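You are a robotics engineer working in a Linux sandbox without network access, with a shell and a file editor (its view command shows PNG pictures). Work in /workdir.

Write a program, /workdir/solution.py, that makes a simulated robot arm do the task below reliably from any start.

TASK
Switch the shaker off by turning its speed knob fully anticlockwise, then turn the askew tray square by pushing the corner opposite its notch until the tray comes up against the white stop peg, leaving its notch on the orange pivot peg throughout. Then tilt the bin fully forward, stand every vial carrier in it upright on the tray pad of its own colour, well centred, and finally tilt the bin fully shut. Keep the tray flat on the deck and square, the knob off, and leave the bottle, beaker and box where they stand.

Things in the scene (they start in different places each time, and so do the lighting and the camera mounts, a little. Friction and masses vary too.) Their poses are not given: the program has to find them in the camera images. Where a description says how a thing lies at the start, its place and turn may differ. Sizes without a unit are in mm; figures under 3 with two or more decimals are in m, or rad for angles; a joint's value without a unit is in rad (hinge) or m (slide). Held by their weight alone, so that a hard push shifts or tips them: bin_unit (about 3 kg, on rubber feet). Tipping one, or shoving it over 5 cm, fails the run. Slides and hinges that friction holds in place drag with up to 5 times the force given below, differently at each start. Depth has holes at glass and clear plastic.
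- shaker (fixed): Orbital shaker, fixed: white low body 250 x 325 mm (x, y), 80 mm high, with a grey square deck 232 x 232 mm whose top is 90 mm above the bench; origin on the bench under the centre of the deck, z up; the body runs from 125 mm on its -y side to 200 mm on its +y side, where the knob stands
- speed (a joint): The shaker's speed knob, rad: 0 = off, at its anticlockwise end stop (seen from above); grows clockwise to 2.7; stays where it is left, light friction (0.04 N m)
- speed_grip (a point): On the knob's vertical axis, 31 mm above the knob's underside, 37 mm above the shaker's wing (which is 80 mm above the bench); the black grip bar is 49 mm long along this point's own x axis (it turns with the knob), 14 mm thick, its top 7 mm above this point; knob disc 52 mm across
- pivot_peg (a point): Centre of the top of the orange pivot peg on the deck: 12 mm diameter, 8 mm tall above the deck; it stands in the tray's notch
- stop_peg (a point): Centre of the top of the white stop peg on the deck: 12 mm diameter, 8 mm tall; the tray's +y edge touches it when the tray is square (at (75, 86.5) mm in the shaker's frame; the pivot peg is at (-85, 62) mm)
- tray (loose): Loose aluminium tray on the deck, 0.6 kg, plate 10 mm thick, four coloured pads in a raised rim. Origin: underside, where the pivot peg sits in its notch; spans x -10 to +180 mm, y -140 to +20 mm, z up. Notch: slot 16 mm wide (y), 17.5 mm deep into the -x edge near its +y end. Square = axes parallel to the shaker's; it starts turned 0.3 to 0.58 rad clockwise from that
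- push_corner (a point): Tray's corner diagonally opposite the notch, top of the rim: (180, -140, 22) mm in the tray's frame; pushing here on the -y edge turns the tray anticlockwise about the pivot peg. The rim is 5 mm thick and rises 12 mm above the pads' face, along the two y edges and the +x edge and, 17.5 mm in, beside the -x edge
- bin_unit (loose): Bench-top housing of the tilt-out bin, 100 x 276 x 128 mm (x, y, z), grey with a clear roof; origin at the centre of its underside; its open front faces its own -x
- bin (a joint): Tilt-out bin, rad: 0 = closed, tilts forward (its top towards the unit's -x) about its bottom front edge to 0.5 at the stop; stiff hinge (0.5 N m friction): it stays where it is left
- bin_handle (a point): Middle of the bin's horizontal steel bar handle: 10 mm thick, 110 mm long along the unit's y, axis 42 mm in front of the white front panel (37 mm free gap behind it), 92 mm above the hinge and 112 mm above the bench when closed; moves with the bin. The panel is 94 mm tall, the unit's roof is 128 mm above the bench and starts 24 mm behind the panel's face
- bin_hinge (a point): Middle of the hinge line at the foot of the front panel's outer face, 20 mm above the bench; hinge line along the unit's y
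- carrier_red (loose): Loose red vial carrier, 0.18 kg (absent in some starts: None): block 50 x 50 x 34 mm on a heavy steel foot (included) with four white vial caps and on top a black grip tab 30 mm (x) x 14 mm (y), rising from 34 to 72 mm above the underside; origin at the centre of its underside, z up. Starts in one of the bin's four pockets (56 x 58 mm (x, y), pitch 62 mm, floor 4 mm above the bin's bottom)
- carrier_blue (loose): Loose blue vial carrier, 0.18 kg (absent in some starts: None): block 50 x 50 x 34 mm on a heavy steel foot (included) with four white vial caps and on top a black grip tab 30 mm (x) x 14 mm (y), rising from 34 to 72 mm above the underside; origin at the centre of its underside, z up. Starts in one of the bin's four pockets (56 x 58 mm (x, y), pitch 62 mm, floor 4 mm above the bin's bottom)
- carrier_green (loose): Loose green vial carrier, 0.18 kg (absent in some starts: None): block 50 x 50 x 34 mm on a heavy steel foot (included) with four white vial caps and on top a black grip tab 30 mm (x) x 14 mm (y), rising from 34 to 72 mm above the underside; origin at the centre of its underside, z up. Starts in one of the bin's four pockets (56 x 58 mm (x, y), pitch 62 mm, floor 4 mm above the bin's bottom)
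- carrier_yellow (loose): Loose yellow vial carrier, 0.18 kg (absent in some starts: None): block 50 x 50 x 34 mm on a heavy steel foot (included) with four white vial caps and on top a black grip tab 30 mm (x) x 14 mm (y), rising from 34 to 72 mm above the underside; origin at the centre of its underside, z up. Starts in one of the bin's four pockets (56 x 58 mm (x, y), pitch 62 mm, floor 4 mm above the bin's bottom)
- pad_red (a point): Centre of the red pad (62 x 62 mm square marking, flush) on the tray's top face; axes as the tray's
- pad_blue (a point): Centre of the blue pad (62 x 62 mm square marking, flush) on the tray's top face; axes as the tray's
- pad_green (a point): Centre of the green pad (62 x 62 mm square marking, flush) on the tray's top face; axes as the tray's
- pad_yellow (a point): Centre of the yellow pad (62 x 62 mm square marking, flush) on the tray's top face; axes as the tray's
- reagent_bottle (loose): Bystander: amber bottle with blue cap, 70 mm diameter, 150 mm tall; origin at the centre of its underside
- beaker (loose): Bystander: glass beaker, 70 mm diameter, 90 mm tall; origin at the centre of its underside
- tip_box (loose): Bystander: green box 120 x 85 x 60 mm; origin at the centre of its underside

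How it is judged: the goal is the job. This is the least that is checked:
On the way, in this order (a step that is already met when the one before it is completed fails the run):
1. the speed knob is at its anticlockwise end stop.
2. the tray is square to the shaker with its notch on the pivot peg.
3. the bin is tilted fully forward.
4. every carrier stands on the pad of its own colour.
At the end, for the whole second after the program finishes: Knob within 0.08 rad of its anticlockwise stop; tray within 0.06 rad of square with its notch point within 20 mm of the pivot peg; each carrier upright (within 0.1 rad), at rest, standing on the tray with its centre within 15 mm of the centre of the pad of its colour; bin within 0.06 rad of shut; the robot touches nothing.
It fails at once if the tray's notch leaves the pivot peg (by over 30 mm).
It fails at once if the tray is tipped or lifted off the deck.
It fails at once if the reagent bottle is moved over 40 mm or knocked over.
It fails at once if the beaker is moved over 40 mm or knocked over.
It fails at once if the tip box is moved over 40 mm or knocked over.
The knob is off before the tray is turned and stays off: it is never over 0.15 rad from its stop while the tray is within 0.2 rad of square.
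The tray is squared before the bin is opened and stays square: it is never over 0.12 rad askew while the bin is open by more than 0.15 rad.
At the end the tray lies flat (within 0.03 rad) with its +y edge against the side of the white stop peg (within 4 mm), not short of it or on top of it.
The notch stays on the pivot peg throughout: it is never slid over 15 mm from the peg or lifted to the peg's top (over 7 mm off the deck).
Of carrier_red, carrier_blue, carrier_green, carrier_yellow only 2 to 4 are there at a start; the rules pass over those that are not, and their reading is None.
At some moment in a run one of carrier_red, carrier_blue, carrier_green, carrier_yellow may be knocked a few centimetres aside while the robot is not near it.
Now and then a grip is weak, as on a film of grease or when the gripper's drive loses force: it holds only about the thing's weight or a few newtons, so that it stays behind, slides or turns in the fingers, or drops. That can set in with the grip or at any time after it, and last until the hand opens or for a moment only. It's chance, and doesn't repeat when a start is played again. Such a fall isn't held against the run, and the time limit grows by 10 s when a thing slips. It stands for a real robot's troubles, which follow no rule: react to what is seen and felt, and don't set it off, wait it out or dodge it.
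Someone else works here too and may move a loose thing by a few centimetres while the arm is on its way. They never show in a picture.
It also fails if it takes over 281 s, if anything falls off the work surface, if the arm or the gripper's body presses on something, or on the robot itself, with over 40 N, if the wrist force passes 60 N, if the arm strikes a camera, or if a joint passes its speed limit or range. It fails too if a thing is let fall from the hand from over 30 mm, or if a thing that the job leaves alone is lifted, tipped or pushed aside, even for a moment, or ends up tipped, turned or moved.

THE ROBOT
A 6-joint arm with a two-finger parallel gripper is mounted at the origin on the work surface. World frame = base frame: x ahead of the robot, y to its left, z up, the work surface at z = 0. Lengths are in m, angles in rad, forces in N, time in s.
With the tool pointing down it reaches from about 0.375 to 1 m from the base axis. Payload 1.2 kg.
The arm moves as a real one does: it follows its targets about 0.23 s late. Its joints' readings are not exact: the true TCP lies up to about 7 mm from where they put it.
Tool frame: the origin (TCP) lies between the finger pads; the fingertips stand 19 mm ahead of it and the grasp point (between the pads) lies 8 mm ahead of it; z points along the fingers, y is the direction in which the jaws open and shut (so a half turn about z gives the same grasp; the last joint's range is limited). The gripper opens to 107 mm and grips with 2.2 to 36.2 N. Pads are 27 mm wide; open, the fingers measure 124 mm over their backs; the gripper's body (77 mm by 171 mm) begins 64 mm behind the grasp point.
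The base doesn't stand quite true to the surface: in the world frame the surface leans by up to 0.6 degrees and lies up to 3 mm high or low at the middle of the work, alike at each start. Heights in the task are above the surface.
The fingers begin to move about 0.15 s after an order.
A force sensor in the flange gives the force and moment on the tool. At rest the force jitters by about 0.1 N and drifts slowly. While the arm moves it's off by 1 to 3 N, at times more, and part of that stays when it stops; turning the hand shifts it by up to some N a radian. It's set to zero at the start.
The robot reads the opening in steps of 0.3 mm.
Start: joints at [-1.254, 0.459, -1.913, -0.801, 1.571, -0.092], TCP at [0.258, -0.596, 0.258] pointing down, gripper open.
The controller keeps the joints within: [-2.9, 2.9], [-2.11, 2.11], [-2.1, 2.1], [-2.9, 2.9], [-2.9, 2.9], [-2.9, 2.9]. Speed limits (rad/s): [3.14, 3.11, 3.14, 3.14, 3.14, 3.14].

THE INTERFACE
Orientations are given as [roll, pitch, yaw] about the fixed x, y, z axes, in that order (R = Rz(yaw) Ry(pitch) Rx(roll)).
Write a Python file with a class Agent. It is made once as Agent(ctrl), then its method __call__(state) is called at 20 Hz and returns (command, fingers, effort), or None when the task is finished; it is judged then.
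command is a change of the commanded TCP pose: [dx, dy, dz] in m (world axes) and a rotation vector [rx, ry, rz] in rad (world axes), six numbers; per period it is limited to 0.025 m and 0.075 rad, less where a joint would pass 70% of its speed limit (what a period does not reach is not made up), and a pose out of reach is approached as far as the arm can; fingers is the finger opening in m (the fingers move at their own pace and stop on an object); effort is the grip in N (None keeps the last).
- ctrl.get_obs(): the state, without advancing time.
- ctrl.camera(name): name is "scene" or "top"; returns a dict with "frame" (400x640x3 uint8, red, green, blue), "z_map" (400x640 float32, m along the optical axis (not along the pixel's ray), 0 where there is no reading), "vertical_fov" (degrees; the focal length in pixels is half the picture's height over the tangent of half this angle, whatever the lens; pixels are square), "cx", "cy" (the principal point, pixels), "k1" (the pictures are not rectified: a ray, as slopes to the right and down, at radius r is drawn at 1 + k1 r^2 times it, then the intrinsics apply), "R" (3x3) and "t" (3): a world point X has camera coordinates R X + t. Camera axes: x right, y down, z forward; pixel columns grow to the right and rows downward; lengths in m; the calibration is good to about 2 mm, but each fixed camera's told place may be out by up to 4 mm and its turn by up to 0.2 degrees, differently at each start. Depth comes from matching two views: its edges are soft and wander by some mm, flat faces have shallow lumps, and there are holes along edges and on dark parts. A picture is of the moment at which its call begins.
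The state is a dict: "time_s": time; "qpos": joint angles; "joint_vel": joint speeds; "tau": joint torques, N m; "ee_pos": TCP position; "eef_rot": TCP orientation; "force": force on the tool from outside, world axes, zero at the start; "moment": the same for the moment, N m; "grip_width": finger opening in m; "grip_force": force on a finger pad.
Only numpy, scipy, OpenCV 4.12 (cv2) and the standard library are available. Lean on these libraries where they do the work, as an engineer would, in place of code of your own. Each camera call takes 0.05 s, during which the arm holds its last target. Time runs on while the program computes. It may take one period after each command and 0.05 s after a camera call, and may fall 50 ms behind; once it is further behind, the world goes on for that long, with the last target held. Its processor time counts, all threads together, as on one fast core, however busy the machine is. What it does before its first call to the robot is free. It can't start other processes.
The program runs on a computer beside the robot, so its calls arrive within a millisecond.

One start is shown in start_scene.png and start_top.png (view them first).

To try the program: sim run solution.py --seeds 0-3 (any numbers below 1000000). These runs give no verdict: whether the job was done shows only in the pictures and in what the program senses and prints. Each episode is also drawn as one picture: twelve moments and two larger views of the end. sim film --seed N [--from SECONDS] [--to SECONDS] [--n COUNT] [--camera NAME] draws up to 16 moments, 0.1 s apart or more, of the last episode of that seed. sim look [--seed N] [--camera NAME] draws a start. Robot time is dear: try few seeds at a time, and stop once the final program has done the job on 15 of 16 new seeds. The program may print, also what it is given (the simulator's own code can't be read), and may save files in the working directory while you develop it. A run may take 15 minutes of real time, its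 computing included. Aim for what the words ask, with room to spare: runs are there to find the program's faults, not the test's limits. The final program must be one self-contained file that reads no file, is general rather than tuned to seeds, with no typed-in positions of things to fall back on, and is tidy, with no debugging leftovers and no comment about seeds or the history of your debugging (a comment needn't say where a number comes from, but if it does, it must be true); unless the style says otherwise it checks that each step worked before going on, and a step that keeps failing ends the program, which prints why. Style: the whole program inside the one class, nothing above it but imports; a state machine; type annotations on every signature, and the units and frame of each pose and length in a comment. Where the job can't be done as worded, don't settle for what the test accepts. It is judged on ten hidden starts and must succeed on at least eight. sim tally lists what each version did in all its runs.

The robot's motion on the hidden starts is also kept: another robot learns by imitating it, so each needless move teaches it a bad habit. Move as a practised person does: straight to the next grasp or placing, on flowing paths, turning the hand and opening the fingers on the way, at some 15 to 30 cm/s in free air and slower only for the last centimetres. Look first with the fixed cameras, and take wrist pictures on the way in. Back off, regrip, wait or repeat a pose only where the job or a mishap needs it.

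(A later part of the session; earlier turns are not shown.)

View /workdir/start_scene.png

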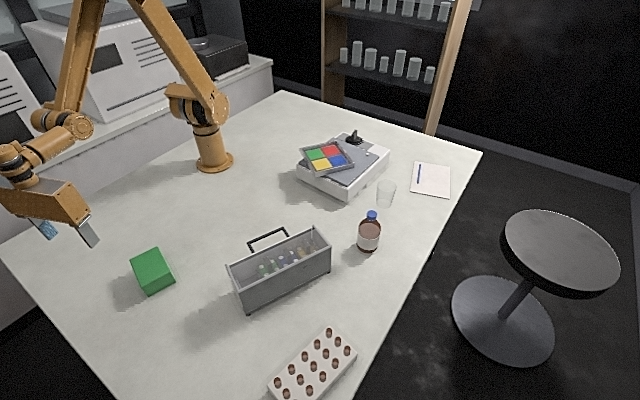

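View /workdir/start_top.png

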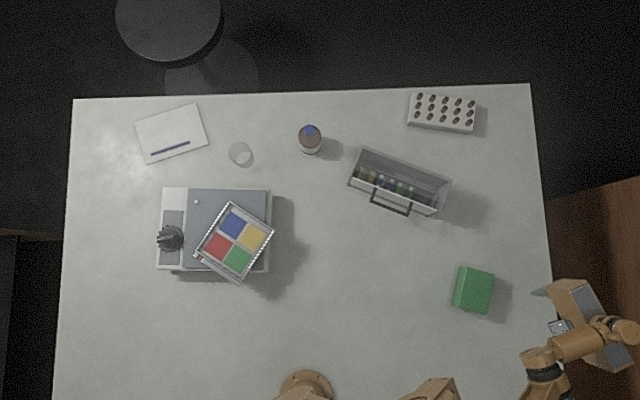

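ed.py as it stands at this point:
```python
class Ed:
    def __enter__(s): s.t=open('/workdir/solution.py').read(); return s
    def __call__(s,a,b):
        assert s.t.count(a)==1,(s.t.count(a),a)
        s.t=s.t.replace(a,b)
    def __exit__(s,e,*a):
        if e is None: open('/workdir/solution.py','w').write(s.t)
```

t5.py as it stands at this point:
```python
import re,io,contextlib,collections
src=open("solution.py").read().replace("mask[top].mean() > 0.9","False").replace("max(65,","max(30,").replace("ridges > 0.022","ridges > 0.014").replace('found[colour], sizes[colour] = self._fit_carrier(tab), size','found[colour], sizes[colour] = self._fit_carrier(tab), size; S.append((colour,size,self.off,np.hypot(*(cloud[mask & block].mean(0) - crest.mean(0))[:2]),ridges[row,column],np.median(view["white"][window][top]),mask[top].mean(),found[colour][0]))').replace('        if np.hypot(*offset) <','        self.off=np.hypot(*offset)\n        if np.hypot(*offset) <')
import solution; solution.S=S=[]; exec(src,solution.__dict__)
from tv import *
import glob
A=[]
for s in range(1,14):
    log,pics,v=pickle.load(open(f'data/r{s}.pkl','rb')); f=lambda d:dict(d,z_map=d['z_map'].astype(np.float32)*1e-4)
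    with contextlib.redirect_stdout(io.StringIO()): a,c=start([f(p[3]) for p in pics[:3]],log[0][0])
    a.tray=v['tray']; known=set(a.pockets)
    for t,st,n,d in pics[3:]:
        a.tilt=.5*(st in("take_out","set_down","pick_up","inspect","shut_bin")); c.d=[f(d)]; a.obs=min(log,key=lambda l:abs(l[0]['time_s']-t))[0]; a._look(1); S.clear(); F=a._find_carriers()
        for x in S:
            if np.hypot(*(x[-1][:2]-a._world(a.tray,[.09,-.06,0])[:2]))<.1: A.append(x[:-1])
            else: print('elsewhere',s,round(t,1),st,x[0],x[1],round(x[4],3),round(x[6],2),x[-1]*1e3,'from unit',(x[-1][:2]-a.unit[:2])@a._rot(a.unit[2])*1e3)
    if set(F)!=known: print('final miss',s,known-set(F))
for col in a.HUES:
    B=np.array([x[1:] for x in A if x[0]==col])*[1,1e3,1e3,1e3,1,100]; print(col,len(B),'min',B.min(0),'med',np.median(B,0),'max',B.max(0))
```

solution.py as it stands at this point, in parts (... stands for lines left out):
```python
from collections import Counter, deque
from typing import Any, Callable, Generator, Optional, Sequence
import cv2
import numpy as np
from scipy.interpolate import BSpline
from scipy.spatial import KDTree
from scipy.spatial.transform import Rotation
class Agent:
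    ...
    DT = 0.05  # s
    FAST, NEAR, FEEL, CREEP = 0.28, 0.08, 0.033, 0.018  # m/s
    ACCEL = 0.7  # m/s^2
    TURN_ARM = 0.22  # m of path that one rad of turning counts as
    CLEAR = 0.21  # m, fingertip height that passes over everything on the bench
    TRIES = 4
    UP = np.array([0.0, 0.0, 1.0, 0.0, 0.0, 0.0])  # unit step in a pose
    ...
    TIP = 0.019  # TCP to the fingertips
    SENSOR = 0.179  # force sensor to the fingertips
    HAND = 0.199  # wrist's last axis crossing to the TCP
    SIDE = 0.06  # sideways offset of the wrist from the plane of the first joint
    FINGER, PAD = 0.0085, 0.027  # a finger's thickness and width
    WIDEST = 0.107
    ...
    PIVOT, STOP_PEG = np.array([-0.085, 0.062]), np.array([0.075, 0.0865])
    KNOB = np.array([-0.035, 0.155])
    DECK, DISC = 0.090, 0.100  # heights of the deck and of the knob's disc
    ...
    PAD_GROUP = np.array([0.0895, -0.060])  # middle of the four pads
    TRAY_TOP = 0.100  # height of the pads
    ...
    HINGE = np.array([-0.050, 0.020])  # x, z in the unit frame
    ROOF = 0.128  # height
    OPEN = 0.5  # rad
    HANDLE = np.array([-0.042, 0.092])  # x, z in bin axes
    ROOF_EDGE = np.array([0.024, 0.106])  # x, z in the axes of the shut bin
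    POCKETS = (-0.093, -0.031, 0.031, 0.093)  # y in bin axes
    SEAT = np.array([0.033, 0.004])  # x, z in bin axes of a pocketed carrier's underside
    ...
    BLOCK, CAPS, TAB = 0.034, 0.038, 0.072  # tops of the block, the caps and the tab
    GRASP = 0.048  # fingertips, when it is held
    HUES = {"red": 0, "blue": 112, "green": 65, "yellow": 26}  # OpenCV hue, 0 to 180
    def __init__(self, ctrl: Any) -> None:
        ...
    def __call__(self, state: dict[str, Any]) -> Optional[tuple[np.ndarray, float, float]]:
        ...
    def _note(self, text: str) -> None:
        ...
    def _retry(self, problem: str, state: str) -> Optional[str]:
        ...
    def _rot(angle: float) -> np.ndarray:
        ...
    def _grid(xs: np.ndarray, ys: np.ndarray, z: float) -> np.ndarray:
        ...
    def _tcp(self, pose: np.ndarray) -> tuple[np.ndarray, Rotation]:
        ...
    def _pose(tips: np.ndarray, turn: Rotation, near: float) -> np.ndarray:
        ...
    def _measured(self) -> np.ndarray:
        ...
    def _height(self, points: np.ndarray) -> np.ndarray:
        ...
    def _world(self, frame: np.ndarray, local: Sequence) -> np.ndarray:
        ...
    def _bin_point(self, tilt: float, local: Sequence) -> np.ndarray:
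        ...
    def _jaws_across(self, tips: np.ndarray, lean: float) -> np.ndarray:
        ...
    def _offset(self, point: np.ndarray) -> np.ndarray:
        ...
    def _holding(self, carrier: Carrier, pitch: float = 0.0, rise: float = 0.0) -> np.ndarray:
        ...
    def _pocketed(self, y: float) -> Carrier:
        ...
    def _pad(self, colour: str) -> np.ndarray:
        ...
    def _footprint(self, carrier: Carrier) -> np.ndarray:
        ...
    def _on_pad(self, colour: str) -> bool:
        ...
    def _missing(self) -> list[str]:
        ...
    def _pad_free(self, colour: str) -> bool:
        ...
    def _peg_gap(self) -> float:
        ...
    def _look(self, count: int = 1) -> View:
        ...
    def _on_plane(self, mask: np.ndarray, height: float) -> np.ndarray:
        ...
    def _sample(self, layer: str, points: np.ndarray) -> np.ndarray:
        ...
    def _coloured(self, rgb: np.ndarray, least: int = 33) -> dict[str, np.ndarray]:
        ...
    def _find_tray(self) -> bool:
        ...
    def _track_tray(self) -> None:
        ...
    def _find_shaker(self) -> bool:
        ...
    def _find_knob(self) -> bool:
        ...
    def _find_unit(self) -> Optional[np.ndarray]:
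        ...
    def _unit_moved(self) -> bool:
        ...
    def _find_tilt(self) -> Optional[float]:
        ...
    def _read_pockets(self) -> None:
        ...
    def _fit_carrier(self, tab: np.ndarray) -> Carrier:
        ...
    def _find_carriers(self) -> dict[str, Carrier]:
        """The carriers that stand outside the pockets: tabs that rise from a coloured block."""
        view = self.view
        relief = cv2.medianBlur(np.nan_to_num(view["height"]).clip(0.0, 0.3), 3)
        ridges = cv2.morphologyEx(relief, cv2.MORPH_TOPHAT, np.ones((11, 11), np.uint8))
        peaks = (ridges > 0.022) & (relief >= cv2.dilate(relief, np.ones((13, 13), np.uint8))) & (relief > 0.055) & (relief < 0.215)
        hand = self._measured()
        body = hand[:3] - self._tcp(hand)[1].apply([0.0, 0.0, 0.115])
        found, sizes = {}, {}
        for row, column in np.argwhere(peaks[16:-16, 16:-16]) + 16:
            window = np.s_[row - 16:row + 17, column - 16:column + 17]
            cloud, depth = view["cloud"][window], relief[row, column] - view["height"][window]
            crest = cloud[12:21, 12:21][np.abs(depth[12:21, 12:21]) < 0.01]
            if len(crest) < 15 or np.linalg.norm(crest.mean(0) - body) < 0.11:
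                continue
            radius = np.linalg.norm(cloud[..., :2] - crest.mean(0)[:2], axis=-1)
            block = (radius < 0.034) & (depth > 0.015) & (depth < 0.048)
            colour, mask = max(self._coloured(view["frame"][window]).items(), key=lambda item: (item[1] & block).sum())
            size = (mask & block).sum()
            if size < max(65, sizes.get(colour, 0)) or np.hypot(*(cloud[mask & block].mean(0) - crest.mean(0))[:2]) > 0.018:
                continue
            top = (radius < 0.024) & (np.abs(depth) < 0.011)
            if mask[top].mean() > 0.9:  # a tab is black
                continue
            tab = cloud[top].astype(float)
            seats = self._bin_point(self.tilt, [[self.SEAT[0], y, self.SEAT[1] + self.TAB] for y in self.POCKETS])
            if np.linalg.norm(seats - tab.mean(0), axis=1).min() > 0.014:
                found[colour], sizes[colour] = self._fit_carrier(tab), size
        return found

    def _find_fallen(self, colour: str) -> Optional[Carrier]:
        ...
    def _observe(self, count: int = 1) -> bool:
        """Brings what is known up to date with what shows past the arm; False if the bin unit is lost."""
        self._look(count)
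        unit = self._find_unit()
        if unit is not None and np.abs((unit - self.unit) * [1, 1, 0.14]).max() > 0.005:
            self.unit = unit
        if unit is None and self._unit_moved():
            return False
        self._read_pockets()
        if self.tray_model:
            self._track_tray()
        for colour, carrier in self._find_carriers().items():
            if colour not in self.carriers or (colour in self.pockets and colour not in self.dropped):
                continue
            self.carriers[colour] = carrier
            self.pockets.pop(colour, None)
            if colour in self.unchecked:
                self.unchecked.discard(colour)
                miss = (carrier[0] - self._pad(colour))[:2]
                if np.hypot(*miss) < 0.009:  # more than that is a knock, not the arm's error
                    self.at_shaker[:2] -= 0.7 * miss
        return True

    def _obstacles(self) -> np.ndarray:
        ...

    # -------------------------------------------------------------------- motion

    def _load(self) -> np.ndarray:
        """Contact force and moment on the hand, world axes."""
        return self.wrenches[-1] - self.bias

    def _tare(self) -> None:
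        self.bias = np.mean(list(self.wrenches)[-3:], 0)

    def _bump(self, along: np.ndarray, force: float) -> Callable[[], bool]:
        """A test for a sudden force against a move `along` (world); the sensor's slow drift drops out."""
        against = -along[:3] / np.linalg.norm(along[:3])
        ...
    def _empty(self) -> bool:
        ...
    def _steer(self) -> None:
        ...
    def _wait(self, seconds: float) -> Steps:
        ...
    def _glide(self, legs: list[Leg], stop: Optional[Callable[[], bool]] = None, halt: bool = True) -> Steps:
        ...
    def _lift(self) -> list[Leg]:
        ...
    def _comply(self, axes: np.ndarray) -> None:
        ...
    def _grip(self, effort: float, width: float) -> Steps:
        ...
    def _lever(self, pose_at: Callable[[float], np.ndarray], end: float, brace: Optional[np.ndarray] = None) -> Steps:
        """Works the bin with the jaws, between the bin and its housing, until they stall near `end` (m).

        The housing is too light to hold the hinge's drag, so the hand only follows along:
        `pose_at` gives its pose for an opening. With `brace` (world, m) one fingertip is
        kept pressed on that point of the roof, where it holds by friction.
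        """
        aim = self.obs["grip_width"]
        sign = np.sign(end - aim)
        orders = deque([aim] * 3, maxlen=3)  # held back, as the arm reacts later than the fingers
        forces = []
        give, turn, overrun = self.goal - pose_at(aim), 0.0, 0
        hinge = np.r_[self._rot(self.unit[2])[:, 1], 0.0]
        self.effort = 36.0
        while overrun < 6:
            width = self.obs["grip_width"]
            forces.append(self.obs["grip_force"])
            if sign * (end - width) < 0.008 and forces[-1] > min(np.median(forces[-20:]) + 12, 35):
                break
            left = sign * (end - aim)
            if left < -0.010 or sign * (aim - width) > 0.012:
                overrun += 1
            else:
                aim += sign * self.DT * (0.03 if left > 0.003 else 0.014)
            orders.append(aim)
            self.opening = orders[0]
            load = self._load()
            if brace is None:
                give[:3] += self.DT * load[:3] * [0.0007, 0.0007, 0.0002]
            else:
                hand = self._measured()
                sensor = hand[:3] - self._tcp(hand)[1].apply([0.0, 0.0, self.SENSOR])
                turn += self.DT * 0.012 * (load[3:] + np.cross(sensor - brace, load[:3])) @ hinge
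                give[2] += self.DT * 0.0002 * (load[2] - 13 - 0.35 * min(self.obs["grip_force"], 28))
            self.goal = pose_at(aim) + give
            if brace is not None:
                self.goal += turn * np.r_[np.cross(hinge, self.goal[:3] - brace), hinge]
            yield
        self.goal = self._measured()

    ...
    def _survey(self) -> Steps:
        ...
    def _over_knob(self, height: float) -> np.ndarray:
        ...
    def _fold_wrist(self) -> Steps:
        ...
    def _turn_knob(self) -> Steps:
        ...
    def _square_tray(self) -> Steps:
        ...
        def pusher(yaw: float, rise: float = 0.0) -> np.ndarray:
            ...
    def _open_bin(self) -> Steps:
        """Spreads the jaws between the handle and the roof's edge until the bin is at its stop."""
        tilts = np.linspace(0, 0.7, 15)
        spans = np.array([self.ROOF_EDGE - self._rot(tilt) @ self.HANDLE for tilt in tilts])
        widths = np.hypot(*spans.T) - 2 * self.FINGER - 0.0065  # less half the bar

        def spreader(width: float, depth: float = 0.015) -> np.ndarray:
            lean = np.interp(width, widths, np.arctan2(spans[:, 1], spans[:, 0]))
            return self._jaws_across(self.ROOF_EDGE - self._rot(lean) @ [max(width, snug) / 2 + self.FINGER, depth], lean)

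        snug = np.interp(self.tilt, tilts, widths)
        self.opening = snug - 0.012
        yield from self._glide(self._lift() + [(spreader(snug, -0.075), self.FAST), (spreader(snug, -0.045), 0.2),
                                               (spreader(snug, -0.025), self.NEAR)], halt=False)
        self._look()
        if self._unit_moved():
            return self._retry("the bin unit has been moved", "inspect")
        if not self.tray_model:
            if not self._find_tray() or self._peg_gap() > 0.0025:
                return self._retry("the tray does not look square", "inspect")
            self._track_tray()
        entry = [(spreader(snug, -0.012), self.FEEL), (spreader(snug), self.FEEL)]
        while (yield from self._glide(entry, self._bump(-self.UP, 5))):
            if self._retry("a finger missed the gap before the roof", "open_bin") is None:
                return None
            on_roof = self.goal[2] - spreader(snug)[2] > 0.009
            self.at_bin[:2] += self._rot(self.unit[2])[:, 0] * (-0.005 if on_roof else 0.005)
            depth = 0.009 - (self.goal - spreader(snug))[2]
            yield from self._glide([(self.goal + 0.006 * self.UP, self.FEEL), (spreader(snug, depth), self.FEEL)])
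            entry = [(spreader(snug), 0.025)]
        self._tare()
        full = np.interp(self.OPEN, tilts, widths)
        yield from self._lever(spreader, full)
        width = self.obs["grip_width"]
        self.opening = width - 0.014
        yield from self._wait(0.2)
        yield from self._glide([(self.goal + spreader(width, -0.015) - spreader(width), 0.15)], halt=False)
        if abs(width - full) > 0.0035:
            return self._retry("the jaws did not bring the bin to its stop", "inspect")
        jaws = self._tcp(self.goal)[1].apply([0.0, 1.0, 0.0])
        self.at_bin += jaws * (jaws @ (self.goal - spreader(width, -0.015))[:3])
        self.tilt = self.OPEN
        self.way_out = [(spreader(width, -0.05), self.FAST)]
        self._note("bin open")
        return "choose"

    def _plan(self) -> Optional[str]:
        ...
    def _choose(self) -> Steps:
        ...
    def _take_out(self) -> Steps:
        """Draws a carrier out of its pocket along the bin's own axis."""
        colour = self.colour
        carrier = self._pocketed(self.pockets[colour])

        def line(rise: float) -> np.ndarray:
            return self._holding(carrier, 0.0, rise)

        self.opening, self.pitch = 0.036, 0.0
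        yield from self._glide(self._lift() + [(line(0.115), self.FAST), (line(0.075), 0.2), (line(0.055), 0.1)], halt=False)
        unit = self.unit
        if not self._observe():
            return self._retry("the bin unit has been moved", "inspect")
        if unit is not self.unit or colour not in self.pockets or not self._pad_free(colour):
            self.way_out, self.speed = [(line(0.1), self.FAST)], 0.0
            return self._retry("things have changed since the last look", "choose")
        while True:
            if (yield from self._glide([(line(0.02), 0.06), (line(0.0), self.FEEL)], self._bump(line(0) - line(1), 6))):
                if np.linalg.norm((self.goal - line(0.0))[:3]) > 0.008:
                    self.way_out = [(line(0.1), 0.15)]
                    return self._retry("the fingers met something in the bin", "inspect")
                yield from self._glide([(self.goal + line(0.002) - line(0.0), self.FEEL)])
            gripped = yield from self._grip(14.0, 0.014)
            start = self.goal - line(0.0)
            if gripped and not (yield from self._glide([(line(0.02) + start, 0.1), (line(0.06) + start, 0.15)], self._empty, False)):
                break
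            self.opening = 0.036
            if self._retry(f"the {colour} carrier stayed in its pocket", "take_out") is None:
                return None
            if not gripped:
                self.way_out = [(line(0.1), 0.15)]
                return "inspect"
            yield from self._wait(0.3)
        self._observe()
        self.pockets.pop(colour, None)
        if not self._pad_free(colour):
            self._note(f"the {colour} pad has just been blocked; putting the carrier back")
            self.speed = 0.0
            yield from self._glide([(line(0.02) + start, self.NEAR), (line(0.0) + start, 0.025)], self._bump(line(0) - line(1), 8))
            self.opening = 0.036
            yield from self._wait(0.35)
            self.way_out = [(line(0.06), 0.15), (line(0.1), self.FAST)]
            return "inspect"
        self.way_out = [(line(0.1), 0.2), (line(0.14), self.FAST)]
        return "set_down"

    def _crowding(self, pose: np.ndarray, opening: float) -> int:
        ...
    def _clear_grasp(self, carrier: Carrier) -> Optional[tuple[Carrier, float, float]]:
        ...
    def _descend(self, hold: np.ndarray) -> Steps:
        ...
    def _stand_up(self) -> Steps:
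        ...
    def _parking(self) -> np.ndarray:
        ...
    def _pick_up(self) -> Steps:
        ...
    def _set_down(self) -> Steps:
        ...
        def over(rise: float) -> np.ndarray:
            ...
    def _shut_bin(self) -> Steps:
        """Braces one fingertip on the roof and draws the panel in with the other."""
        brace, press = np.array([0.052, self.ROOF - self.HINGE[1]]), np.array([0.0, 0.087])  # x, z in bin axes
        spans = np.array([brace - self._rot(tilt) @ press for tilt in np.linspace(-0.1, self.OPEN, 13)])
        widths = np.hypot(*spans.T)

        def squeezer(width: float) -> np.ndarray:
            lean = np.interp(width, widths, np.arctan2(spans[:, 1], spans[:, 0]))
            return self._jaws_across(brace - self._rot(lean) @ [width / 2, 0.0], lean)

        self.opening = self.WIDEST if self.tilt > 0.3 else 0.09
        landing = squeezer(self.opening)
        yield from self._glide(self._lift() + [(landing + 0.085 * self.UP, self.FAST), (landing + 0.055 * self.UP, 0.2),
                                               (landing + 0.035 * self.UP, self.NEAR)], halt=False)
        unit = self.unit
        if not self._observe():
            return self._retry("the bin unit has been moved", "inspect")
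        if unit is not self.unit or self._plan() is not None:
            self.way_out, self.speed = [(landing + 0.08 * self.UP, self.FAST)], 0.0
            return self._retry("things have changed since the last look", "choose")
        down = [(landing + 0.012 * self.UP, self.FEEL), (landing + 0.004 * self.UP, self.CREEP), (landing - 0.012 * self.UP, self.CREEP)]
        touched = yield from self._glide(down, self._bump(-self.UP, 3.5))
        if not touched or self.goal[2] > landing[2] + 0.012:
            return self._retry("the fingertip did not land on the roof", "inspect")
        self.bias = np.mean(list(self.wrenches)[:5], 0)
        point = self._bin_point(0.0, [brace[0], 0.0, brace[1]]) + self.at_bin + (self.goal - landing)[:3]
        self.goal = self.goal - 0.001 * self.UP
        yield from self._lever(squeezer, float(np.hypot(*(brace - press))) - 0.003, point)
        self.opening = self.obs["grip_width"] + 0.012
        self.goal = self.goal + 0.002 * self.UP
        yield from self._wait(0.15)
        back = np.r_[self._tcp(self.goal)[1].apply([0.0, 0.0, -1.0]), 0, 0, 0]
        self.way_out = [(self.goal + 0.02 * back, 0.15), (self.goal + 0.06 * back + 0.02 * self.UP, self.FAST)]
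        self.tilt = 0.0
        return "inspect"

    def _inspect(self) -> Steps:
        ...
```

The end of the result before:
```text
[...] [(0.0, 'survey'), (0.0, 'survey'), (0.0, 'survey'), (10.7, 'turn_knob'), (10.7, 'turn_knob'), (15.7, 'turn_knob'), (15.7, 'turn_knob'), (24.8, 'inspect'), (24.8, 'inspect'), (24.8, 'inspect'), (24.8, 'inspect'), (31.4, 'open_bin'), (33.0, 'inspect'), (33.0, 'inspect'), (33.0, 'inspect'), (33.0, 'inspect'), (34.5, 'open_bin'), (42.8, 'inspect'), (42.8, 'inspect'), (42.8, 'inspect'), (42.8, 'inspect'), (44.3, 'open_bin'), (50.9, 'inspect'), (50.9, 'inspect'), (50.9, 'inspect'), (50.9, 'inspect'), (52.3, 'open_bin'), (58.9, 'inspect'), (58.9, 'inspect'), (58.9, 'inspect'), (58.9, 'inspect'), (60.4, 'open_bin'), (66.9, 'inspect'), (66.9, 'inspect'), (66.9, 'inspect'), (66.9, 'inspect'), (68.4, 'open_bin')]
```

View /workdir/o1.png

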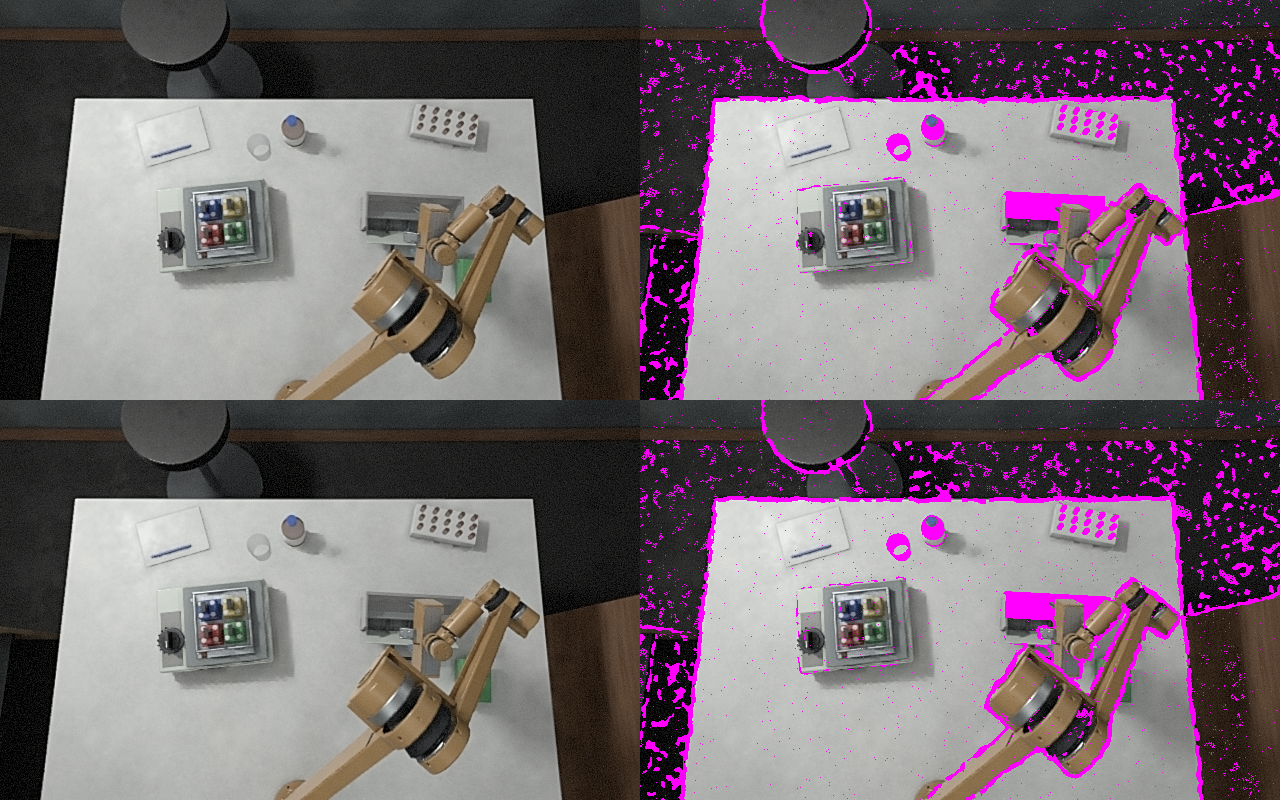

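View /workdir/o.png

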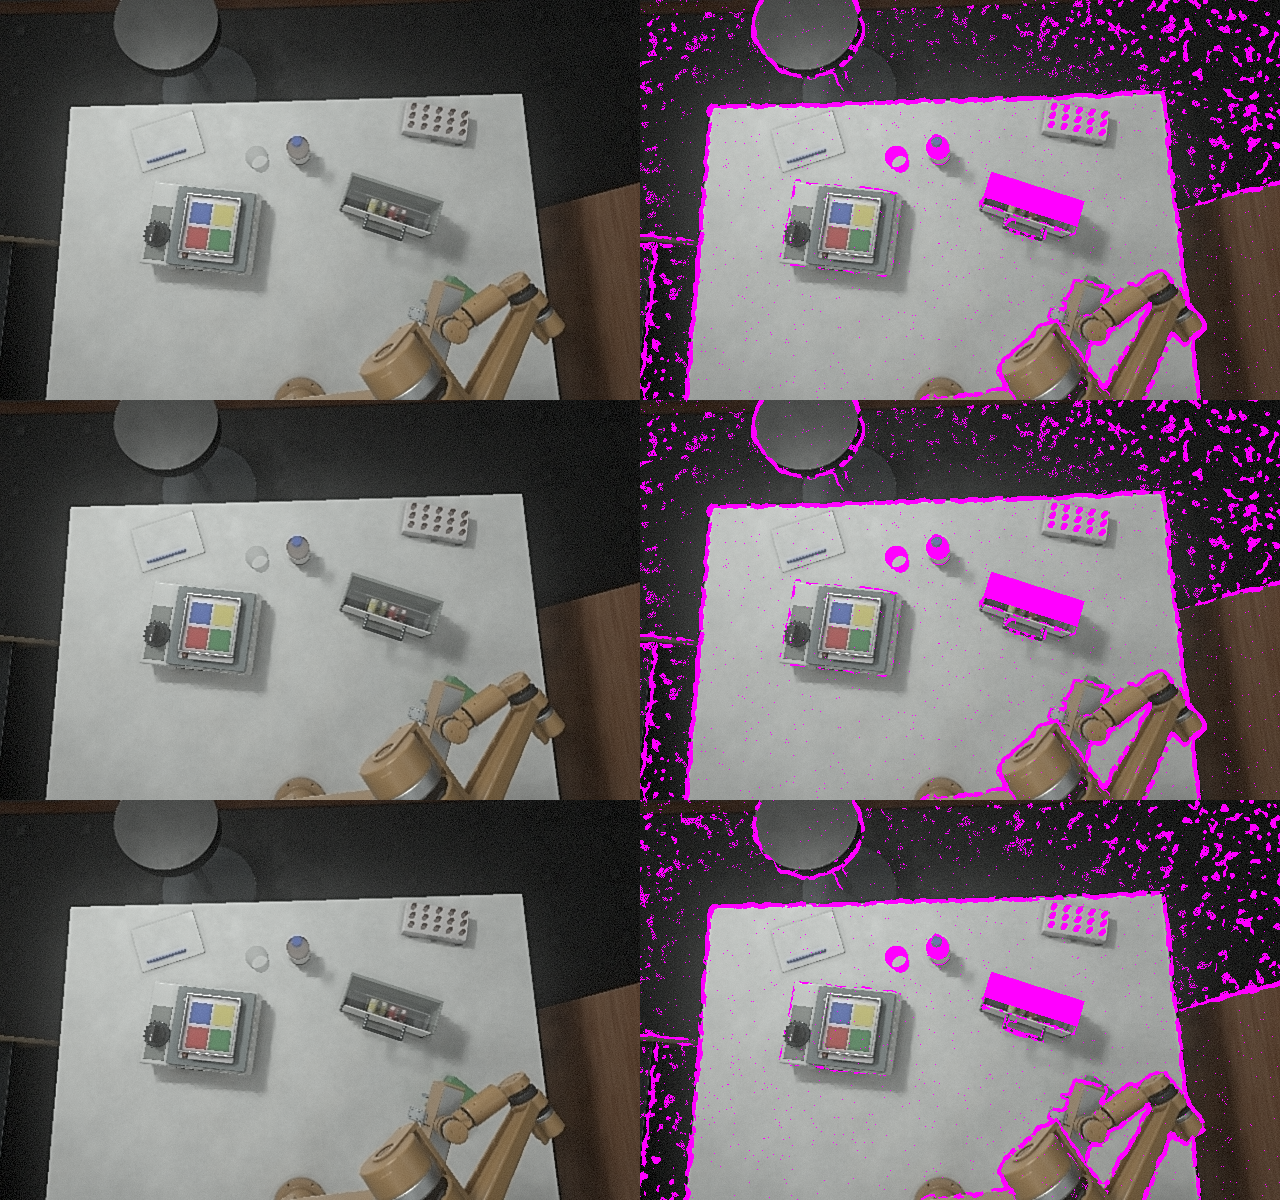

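```bash
cd /workdir && cat > e.py <<'P'
from ed import Ed
with Ed() as r:
    r('''            top = (radius < 0.024) & (np.abs(depth) < 0.011)
            if mask[top].mean() > 0.9:  # a tab is black
                continue
            tab = cloud[top].astype(float)
''','''            tab = cloud[(radius < 0.024) & (np.abs(depth) < 0.011)].astype(float)
''')
    r('max(65,','max(78,')
    r('''False if the bin unit is lost."""
        self._look(count)
        unit = self._find_unit()
        if unit is not None and np.abs((unit - self.unit) * [1, 1, 0.14]).max() > 0.005:
            self.unit = unit
        if unit is None and self._unit_moved():
''','''False if the bin unit has moved."""
        self._look(count)
        if self._unit_moved():
''')
    r('''        unit = self.unit
        if not self._observe():
            return self._retry("the bin unit has been moved", "inspect")
        if unit is not self.unit or colour not''','''        if not self._observe():
            return self._retry("the bin unit has been moved", "inspect")
        if colour not''')
    r('''        unit = self.unit
        if not self._observe():
            return self._retry("the bin unit has been moved", "inspect")
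        if unit is not self.unit or self._plan()''','''        if not self._observe():
            return self._retry("the bin unit has been moved", "inspect")
        if self._plan()''')
    r('''            on_roof = self.goal[2] - spreader(snug)[2] > 0.009
            self.at_bin[:2] += self._rot(self.unit[2])[:, 0] * (-0.005 if on_roof else 0.005)
            depth = 0.009 - (self.goal - spreader(snug))[2]
            yield from self._glide([(self.goal + 0.006 * self.UP, self.FEEL), (spreader(snug, depth), self.FEEL)])
''','''            landed, before = self.goal, self.wrenches[0]
            short = landed[2] - spreader(snug)[2]
            yield from self._glide([(landed + 0.006 * self.UP, self.FEEL)], halt=False)
            hardest = max(self.wrenches, key=lambda wrench: wrench[2]) - before
            on_roof = short > 0.009 and self._tipping(hardest, landed[:3]) < 0  # else on the handle or the panel
            self.at_bin[:2] += self._rot(self.unit[2])[:, 0] * (-0.005 if on_roof else 0.005)
            yield from self._glide([(spreader(snug, 0.009 - short), self.FEEL)])
''')
    r('''        if abs(width - full) > 0.0035:
''','''        if abs(width - full) > 0.0035:
            self.at_bin = self.at_shaker.copy()
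''')
    r('''                hand = self._measured()
                sensor = hand[:3] - self._tcp(hand)[1].apply([0.0, 0.0, self.SENSOR])
                turn += self.DT * 0.012 * (load[3:] + np.cross(sensor - brace, load[:3])) @ hinge
''','''                turn += self.DT * 0.012 * self._tipping(load, brace)
''')
    r('''    def _tare(self)''','''    def _tipping(self, load: np.ndarray, point: np.ndarray) -> float:
        """A load's moment about the line through a world point (m) that runs along the bin's hinge."""
        hand = self._measured()
        sensor = hand[:3] - self._tcp(hand)[1].apply([0.0, 0.0, self.SENSOR])
        return float((load[3:] + np.cross(sensor - point, load[:3]))[:2] @ self._rot(self.unit[2])[:, 1])

    def _tare(self)''')
P
python3 e.py; cat > t7.py <<'P'
import pickle,numpy as np,solution
for s,ts in ((14,[35.0]),(15,[35.2,36.3,37.4])):
    log,pics,v=pickle.load(open(f'data/r{s}.pkl','rb')); a=solution.Agent(None); a.unit=v['unit']
    T=np.array([l[0]['time_s'] for l in log]); W=np.array([np.r_[l[0]['force'],l[0]['moment']] for l in log])
    for t in ts:
        i=np.abs(T-t).argmin(); j=i+np.argmax(W[i:i+7,2]); a.obs=log[j][0]; a.goal=log[j][2]
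        print(s,t,j-i,(W[j]-W[i-9])[2],a._tipping(W[j]-W[i-9],a._measured()[:3]))
P
python3 t7.py; sed -i 's/replace("max(65,"/replace("max(78,"/; s/np.median(view\["white"\]\[window\]\[top\]),mask\[top\].mean()/0,0/; s/range(1,14)/range(1,15)/' t5.py; python3 t5.py
```

```text
14 35.0 0 6.146147541575649 -0.12571521074804368
15 35.2 3 19.626385597274158 0.41206165603811573
15 36.3 1 20.365505777884472 0.34766345559857303
15 37.4 1 15.695479730583202 0.3227026317078192
elsewhere 1 34.0 take_out green 59 0.014 0 [ 381.4 -356.5   -9.8] from unit [-169.  -280.4]
elsewhere 2 16.7 square_tray green 58 0.024 0 [ 339.7 -347.5  -13.1] from unit [-321.2 -145.4]
elsewhere 2 18.4 open_bin blue 39 0.092 0 [591.2 -52.1  26.9] from unit [-9.2 85.1]
elsewhere 2 29.6 set_down green 33 0.028 0 [ 373.8 -424.    -8. ] from unit [-305.3 -227.8]
elsewhere 2 29.6 set_down green 33 0.018 0 [ 369.7 -405.2  -13.1] from unit [-305.  -208.4]
elsewhere 2 29.6 set_down green 57 0.016 0 [ 260.  -355.8   -5.7] from unit [-400.6 -135.4]
elsewhere 3 17.3 square_tray green 64 0.095 0 [ 581.7 -368.    30. ] from unit [ -5.8 -32.2]
elsewhere 3 17.3 square_tray red 74 0.05 0 [ 574.  -421.6   34.1] from unit [ -6.  -86.3]
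elsewhere 3 19.6 open_bin yellow 83 0.04 0 [ 597.4 -243.7   31. ] from unit [-7.3 93.2]
elsewhere 3 19.6 open_bin yellow 83 0.04 0 [ 597.4 -243.7   31. ] from unit [-7.3 93.2]
elsewhere 4 18.9 open_bin yellow 72 0.091 0 [643.7 -41.   27.2] from unit [-7.2 90.8]
elsewhere 6 17.1 square_tray green 45 0.037 0 [ 641.3 -231.4   28.3] from unit [ -6.5 -31.1]
elsewhere 6 17.1 square_tray yellow 81 0.05 0 [ 617.2 -110.3   23.9] from unit [-11.   92.3]
elsewhere 6 19.1 open_bin yellow 80 0.032 0 [ 614.8 -107.    23. ] from unit [-12.9  95.9]
elsewhere 6 19.1 open_bin yellow 80 0.032 0 [ 614.8 -107.    23. ] from unit [-12.9  95.9]
elsewhere 6 32.8 take_out yellow 34 0.026 0 [587.  -84.2  11. ] from unit [-36.6 122.8]
elsewhere 6 32.8 take_out yellow 34 0.026 0 [586.9 -84.1  11. ] from unit [-36.7 122.9]
elsewhere 9 16.2 square_tray green 61 0.067 0 [ 499.7 -253.1   18.6] from unit [-27.3 -84.1]
elsewhere 9 30.1 inspect yellow 160 0.039 0 [558.7  36.1  -6.4] from unit [-13.6 210.8]
elsewhere 9 30.1 inspect yellow 160 0.039 0 [558.7  36.1  -6.4] from unit [-13.6 210.8]
elsewhere 9 30.1 inspect yellow 145 0.054 0 [558.7  36.   -5. ] from unit [-13.5 210.7]
elsewhere 9 30.1 inspect yellow 146 0.054 0 [558.7  36.   -5. ] from unit [-13.5 210.7]
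elsewhere 9 30.1 inspect yellow 160 0.043 0 [558.9  36.1  -6.5] from unit [-13.4 210.9]
elsewhere 9 30.1 inspect yellow 151 0.039 0 [558.8  36.3  -5.4] from unit [-13.4 211. ]
elsewhere 9 30.1 inspect yellow 152 0.039 0 [558.8  36.3  -5.4] from unit [-13.4 211. ]
elsewhere 9 63.4 inspect red 141 0.034 0 [500.9 104.9  86.8] from unit [-81.2 269.9]
elsewhere 9 63.4 inspect red 141 0.034 0 [500.9 104.9  86.8] from unit [-81.2 269.9]
elsewhere 9 63.4 inspect red 128 0.051 0 [500.8 104.9  87.9] from unit [-81.3 269.8]
elsewhere 9 63.4 inspect red 128 0.051 0 [500.8 104.9  87.9] from unit [-81.3 269.8]
elsewhere 9 63.4 inspect red 138 0.039 0 [500.6 104.7  88.2] from unit [-81.5 269.6]
elsewhere 9 63.4 inspect red 138 0.039 0 [500.6 104.7  88.2] from unit [-81.5 269.6]
elsewhere 9 63.4 inspect red 124 0.04 0 [500.6 104.7  88.9] from unit [-81.5 269.6]
elsewhere 9 63.4 inspect red 124 0.04 0 [500.6 104.7  88.9] from unit [-81.5 269.6]
elsewhere 10 30.6 inspect yellow 138 0.04 0 [513.9 -37.2  -1.4] from unit [-198.7  138. ]
elsewhere 10 30.6 inspect yellow 138 0.04 0 [513.9 -37.2  -1.4] from unit [-198.7  138. ]
elsewhere 10 30.6 inspect yellow 139 0.042 0 [514.3 -37.1  -2.4] from unit [-198.4  138.2]
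elsewhere 10 30.6 inspect yellow 139 0.042 0 [514.3 -37.1  -2.4] from unit [-198.4  138.2]
elsewhere 10 30.6 inspect yellow 135 0.039 0 [514.2 -37.2  -3.6] from unit [-198.4  138.1]
elsewhere 10 30.6 inspect yellow 135 0.039 0 [514.2 -37.2  -3.6] from unit [-198.4  138.1]
elsewhere 10 30.6 inspect yellow 135 0.039 0 [514.2 -37.2  -3.6] from unit [-198.4  138.1]
elsewhere 10 30.6 inspect yellow 135 0.039 0 [514.2 -37.2  -3.6] from unit [-198.4  138.1]
elsewhere 10 30.6 inspect yellow 152 0.034 0 [514.4 -37.1  -4.3] from unit [-198.3  138.2]
elsewhere 10 30.6 inspect yellow 152 0.034 0 [514.4 -37.1  -4.3] from unit [-198.3  138.2]
elsewhere 10 30.6 inspect yellow 152 0.034 0 [514.4 -37.1  -4.3] from unit [-198.3  138.2]
elsewhere 10 47.0 inspect blue 122 0.047 0 [609.5  10.9   0.2] from unit [-122.2  212.7]
elsewhere 10 47.0 inspect blue 135 0.042 0 [610.   11.1  -1.9] from unit [-121.7  213.1]
elsewhere 10 47.0 inspect blue 118 0.047 0 [610.2  11.1  -1.4] from unit [-121.6  213.1]
elsewhere 10 47.0 inspect blue 118 0.047 0 [610.2  11.1  -1.4] from unit [-121.6  213.1]
elsewhere 10 47.0 inspect blue 126 0.046 0 [610.1  11.2  -2.8] from unit [-121.6  213.2]
elsewhere 10 47.0 inspect blue 126 0.046 0 [610.1  11.2  -2.8] from unit [-121.6  213.2]
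elsewhere 11 12.3 turn_knob green 68 0.095 0 [ 571.4 -293.9   32.6] from unit [ -5.7 -92.4]
elsewhere 11 31.1 inspect red 131 0.05 0 [499.1 -55.   -0.1] from unit [-160.8  103.2]
elsewhere 11 31.1 inspect red 131 0.05 0 [499.1 -55.   -0.1] from unit [-160.8  103.2]
elsewhere 11 31.1 inspect red 131 0.05 0 [499.1 -55.   -0.1] from unit [-160.8  103.2]
elsewhere 11 31.1 inspect red 122 0.05 0 [499.3 -54.8  -2.3] from unit [-160.8  103.5]
elsewhere 11 31.1 inspect red 122 0.05 0 [499.3 -54.8  -2.3] from unit [-160.8  103.5]
elsewhere 11 31.1 inspect red 146 0.045 0 [499.2 -55.   -3.4] from unit [-160.8  103.3]
elsewhere 11 31.1 inspect red 146 0.045 0 [499.2 -55.   -3.4] from unit [-160.8  103.3]
elsewhere 11 31.1 inspect red 133 0.047 0 [498.9 -54.9  -0.8] from unit [-161.   103.3]
elsewhere 11 31.1 inspect red 133 0.047 0 [498.9 -54.9  -0.8] from unit [-161.   103.3]
elsewhere 11 31.1 inspect red 133 0.047 0 [498.9 -54.9  -0.8] from unit [-161.   103.3]
elsewhere 11 53.8 inspect green 138 0.039 0 [ 399.5 -272.5   -0.1] from unit [-173.5 -135.7]
elsewhere 11 53.8 inspect green 138 0.039 0 [ 399.5 -272.5   -0.1] from unit [-173.5 -135.7]
elsewhere 11 53.8 inspect green 143 0.036 0 [ 399.5 -272.5   -1.4] from unit [-173.5 -135.6]
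elsewhere 11 53.8 inspect green 131 0.037 0 [ 399.5 -272.8   -2.8] from unit [-173.3 -135.9]
elsewhere 11 53.8 inspect green 131 0.037 0 [ 399.5 -272.8   -2.8] from unit [-173.3 -135.9]
elsewhere 11 53.8 inspect green 129 0.034 0 [ 399.4 -272.8   -2.9] from unit [-173.5 -135.9]
elsewhere 11 53.8 inspect green 129 0.034 0 [ 399.4 -272.8   -2.9] from unit [-173.5 -135.9]
elsewhere 12 12.4 turn_knob green 40 0.092 0 [ 587.  -255.4   29.4] from unit [-6.7 84.5]
elsewhere 12 12.4 turn_knob red 70 0.036 0 [ 584.4 -309.1   30.5] from unit [-5.5 30.7]
elsewhere 12 12.4 turn_knob yellow 83 0.033 0 [ 580.7 -368.2   29.4] from unit [ -5.1 -28.5]
elsewhere 12 12.4 turn_knob yellow 83 0.033 0 [ 580.7 -368.2   29.4] from unit [ -5.1 -28.5]
elsewhere 12 12.4 turn_knob yellow 83 0.033 0 [ 580.7 -368.2   29.4] from unit [ -5.1 -28.5]
elsewhere 12 12.4 turn_knob yellow 83 0.033 0 [ 580.7 -368.2   29.4] from unit [ -5.1 -28.5]
elsewhere 12 12.4 turn_knob blue 63 0.036 0 [ 574.3 -431.2   30.3] from unit [ -7.1 -91.8]
elsewhere 12 12.4 turn_knob blue 63 0.036 0 [ 574.3 -431.2   30.3] from unit [ -7.1 -91.8]
elsewhere 12 12.4 turn_knob green 44 0.032 0 [ 586.5 -254.2   27. ] from unit [-7.2 85.6]
elsewhere 12 12.4 turn_knob red 74 0.032 0 [ 585.  -305.6   31.6] from unit [-5.1 34.3]
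elsewhere 12 12.4 turn_knob red 74 0.032 0 [ 585.  -305.6   31.6] from unit [-5.1 34.3]
elsewhere 12 12.4 turn_knob yellow 87 0.032 0 [ 580.3 -371.6   29.4] from unit [ -5.2 -31.9]
elsewhere 12 12.4 turn_knob yellow 87 0.032 0 [ 580.3 -371.6   29.4] from unit [ -5.2 -31.9]
elsewhere 12 12.4 turn_knob blue 69 0.037 0 [ 575.5 -434.8   30.1] from unit [ -5.7 -95.3]
elsewhere 12 17.7 square_tray yellow 82 0.033 0 [ 580.2 -367.6   29.1] from unit [ -5.6 -27.9]
elsewhere 12 17.7 square_tray yellow 82 0.033 0 [ 580.2 -367.6   29.1] from unit [ -5.6 -27.9]
elsewhere 12 33.0 inspect red 135 0.036 0 [539.9   0.3  -3.6] from unit [-71.4 336.3]
elsewhere 12 33.0 inspect blue 46 0.111 0 [ 545.  -466.7   39.4] from unit [ -33.9 -129.2]
elsewhere 12 33.0 inspect blue 46 0.111 0 [ 545.  -466.7   39.4] from unit [ -33.9 -129.2]
elsewhere 12 33.0 inspect red 136 0.037 0 [539.6   0.2  -1.3] from unit [-71.8 336.2]
elsewhere 12 33.0 inspect blue 53 0.112 0 [ 574.1 -464.9   46.9] from unit [  -4.9 -125.4]
elsewhere 12 33.0 inspect red 130 0.037 0 [539.9   0.5  -3.8] from unit [-71.4 336.4]
elsewhere 12 33.0 inspect red 124 0.036 0 [539.5   0.4  -0.7] from unit [-71.9 336.3]
elsewhere 12 33.0 inspect red 124 0.036 0 [539.5   0.4  -0.7] from unit [-71.9 336.3]
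elsewhere 12 50.8 inspect green 141 0.034 0 [532.8 -36.5  -4.9] from unit [-76.  299.1]
elsewhere 12 50.8 inspect green 140 0.035 0 [532.8 -36.3  -5.7] from unit [-76.  299.3]
elsewhere 12 50.8 inspect green 140 0.035 0 [532.8 -36.3  -5.7] from unit [-76.  299.3]
elsewhere 12 50.8 inspect green 140 0.035 0 [532.8 -36.3  -5.7] from unit [-76.  299.3]
elsewhere 12 50.8 inspect green 140 0.035 0 [532.8 -36.3  -5.7] from unit [-76.  299.3]
elsewhere 12 50.8 inspect green 140 0.035 0 [532.8 -36.3  -5.7] from unit [-76.  299.3]
elsewhere 12 50.8 inspect green 140 0.035 0 [532.8 -36.3  -5.7] from unit [-76.  299.3]
elsewhere 12 50.8 inspect green 132 0.046 0 [532.6 -36.3  -4.5] from unit [-76.2 299.2]
elsewhere 12 50.8 inspect green 132 0.046 0 [532.6 -36.3  -4.5] from unit [-76.2 299.2]
elsewhere 12 50.8 inspect green 128 0.031 0 [533.  -36.4  -7.2] from unit [-75.8 299.2]
elsewhere 12 50.8 inspect green 128 0.031 0 [533.  -36.4  -7.2] from unit [-75.8 299.2]
elsewhere 12 50.8 inspect green 128 0.031 0 [533.  -36.4  -7.2] from unit [-75.8 299.2]
elsewhere 13 70.2 inspect yellow 131 0.042 0 [ 505.6 -226.2   -3.5] from unit [-129.1  -81.6]
elsewhere 13 70.2 inspect yellow 131 0.042 0 [ 505.6 -226.2   -3.5] from unit [-129.1  -81.6]
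elsewhere 13 70.2 inspect yellow 131 0.042 0 [ 505.6 -226.2   -3.5] from unit [-129.1  -81.6]
elsewhere 13 70.2 inspect yellow 131 0.042 0 [ 505.6 -226.2   -3.5] from unit [-129.1  -81.6]
elsewhere 13 70.2 inspect yellow 118 0.05 0 [ 505.5 -225.9   -3.3] from unit [-129.3  -81.4]
elsewhere 13 70.2 inspect yellow 124 0.042 0 [ 505.3 -226.    -2.7] from unit [-129.4  -81.6]
elsewhere 13 70.2 inspect yellow 124 0.042 0 [ 505.3 -226.    -2.7] from unit [-129.4  -81.6]
elsewhere 13 70.2 inspect yellow 123 0.042 0 [ 505.6 -226.1   -4.7] from unit [-129.1  -81.5]
elsewhere 14 40.5 inspect blue 127 0.04 0 [ 527.9 -284.6   34.6] from unit [-33.5  32. ]
elsewhere 14 40.5 inspect green 101 0.039 0 [ 544.7 -228.8   31.7] from unit [-19.4  88.5]
elsewhere 14 40.5 inspect green 101 0.039 0 [ 544.7 -228.8   31.7] from unit [-19.4  88.5]
elsewhere 14 40.5 inspect blue 127 0.04 0 [ 527.9 -284.6   34.6] from unit [-33.5  32. ]
elsewhere 14 40.5 inspect yellow 164 0.04 0 [ 526.7 -346.7   31.2] from unit [-31.7 -30.1]
elsewhere 14 40.5 inspect red 173 0.039 0 [ 521.8 -410.2   30.4] from unit [-33.5 -93.8]
elsewhere 14 40.5 inspect red 173 0.039 0 [ 521.8 -410.2   30.4] from unit [-33.5 -93.8]
elsewhere 14 42.0 open_bin blue 121 0.035 0 [ 528.1 -285.    32.6] from unit [-33.3  31.6]
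elsewhere 14 42.0 open_bin green 104 0.035 0 [ 544.  -226.9   31.8] from unit [-20.2  90.3]
elsewhere 14 42.0 open_bin green 104 0.035 0 [ 544.  -226.9   31.8] from unit [-20.2  90.3]
elsewhere 14 42.0 open_bin blue 121 0.035 0 [ 528.1 -285.    32.6] from unit [-33.3  31.6]
red 244 min [145.    0.2   2.2  31.5   0.    0. ] med [193.    2.2   6.9  37.    0.    0. ] max [248.    7.2  11.4  65.6   0.    0. ]
blue 190 min [128.    0.1   3.4  31.5   0.    0. ] med [176.5   2.2   7.4  36.    0.    0. ] max [229.   15.7  11.2 169.4   0.    0. ]
green 257 min [97.   0.1  3.  30.9  0.   0. ] med [157.    2.2   8.3  35.8   0.    0. ] max [199.    5.9  13.   69.2   0.    0. ]
yellow 257 min [157.    0.2   2.5  32.6   0.    0. ] med [192.    2.4   8.1  36.2   0.    0. ] max [239.    5.3  12.8  44.9   0.    0. ]
```

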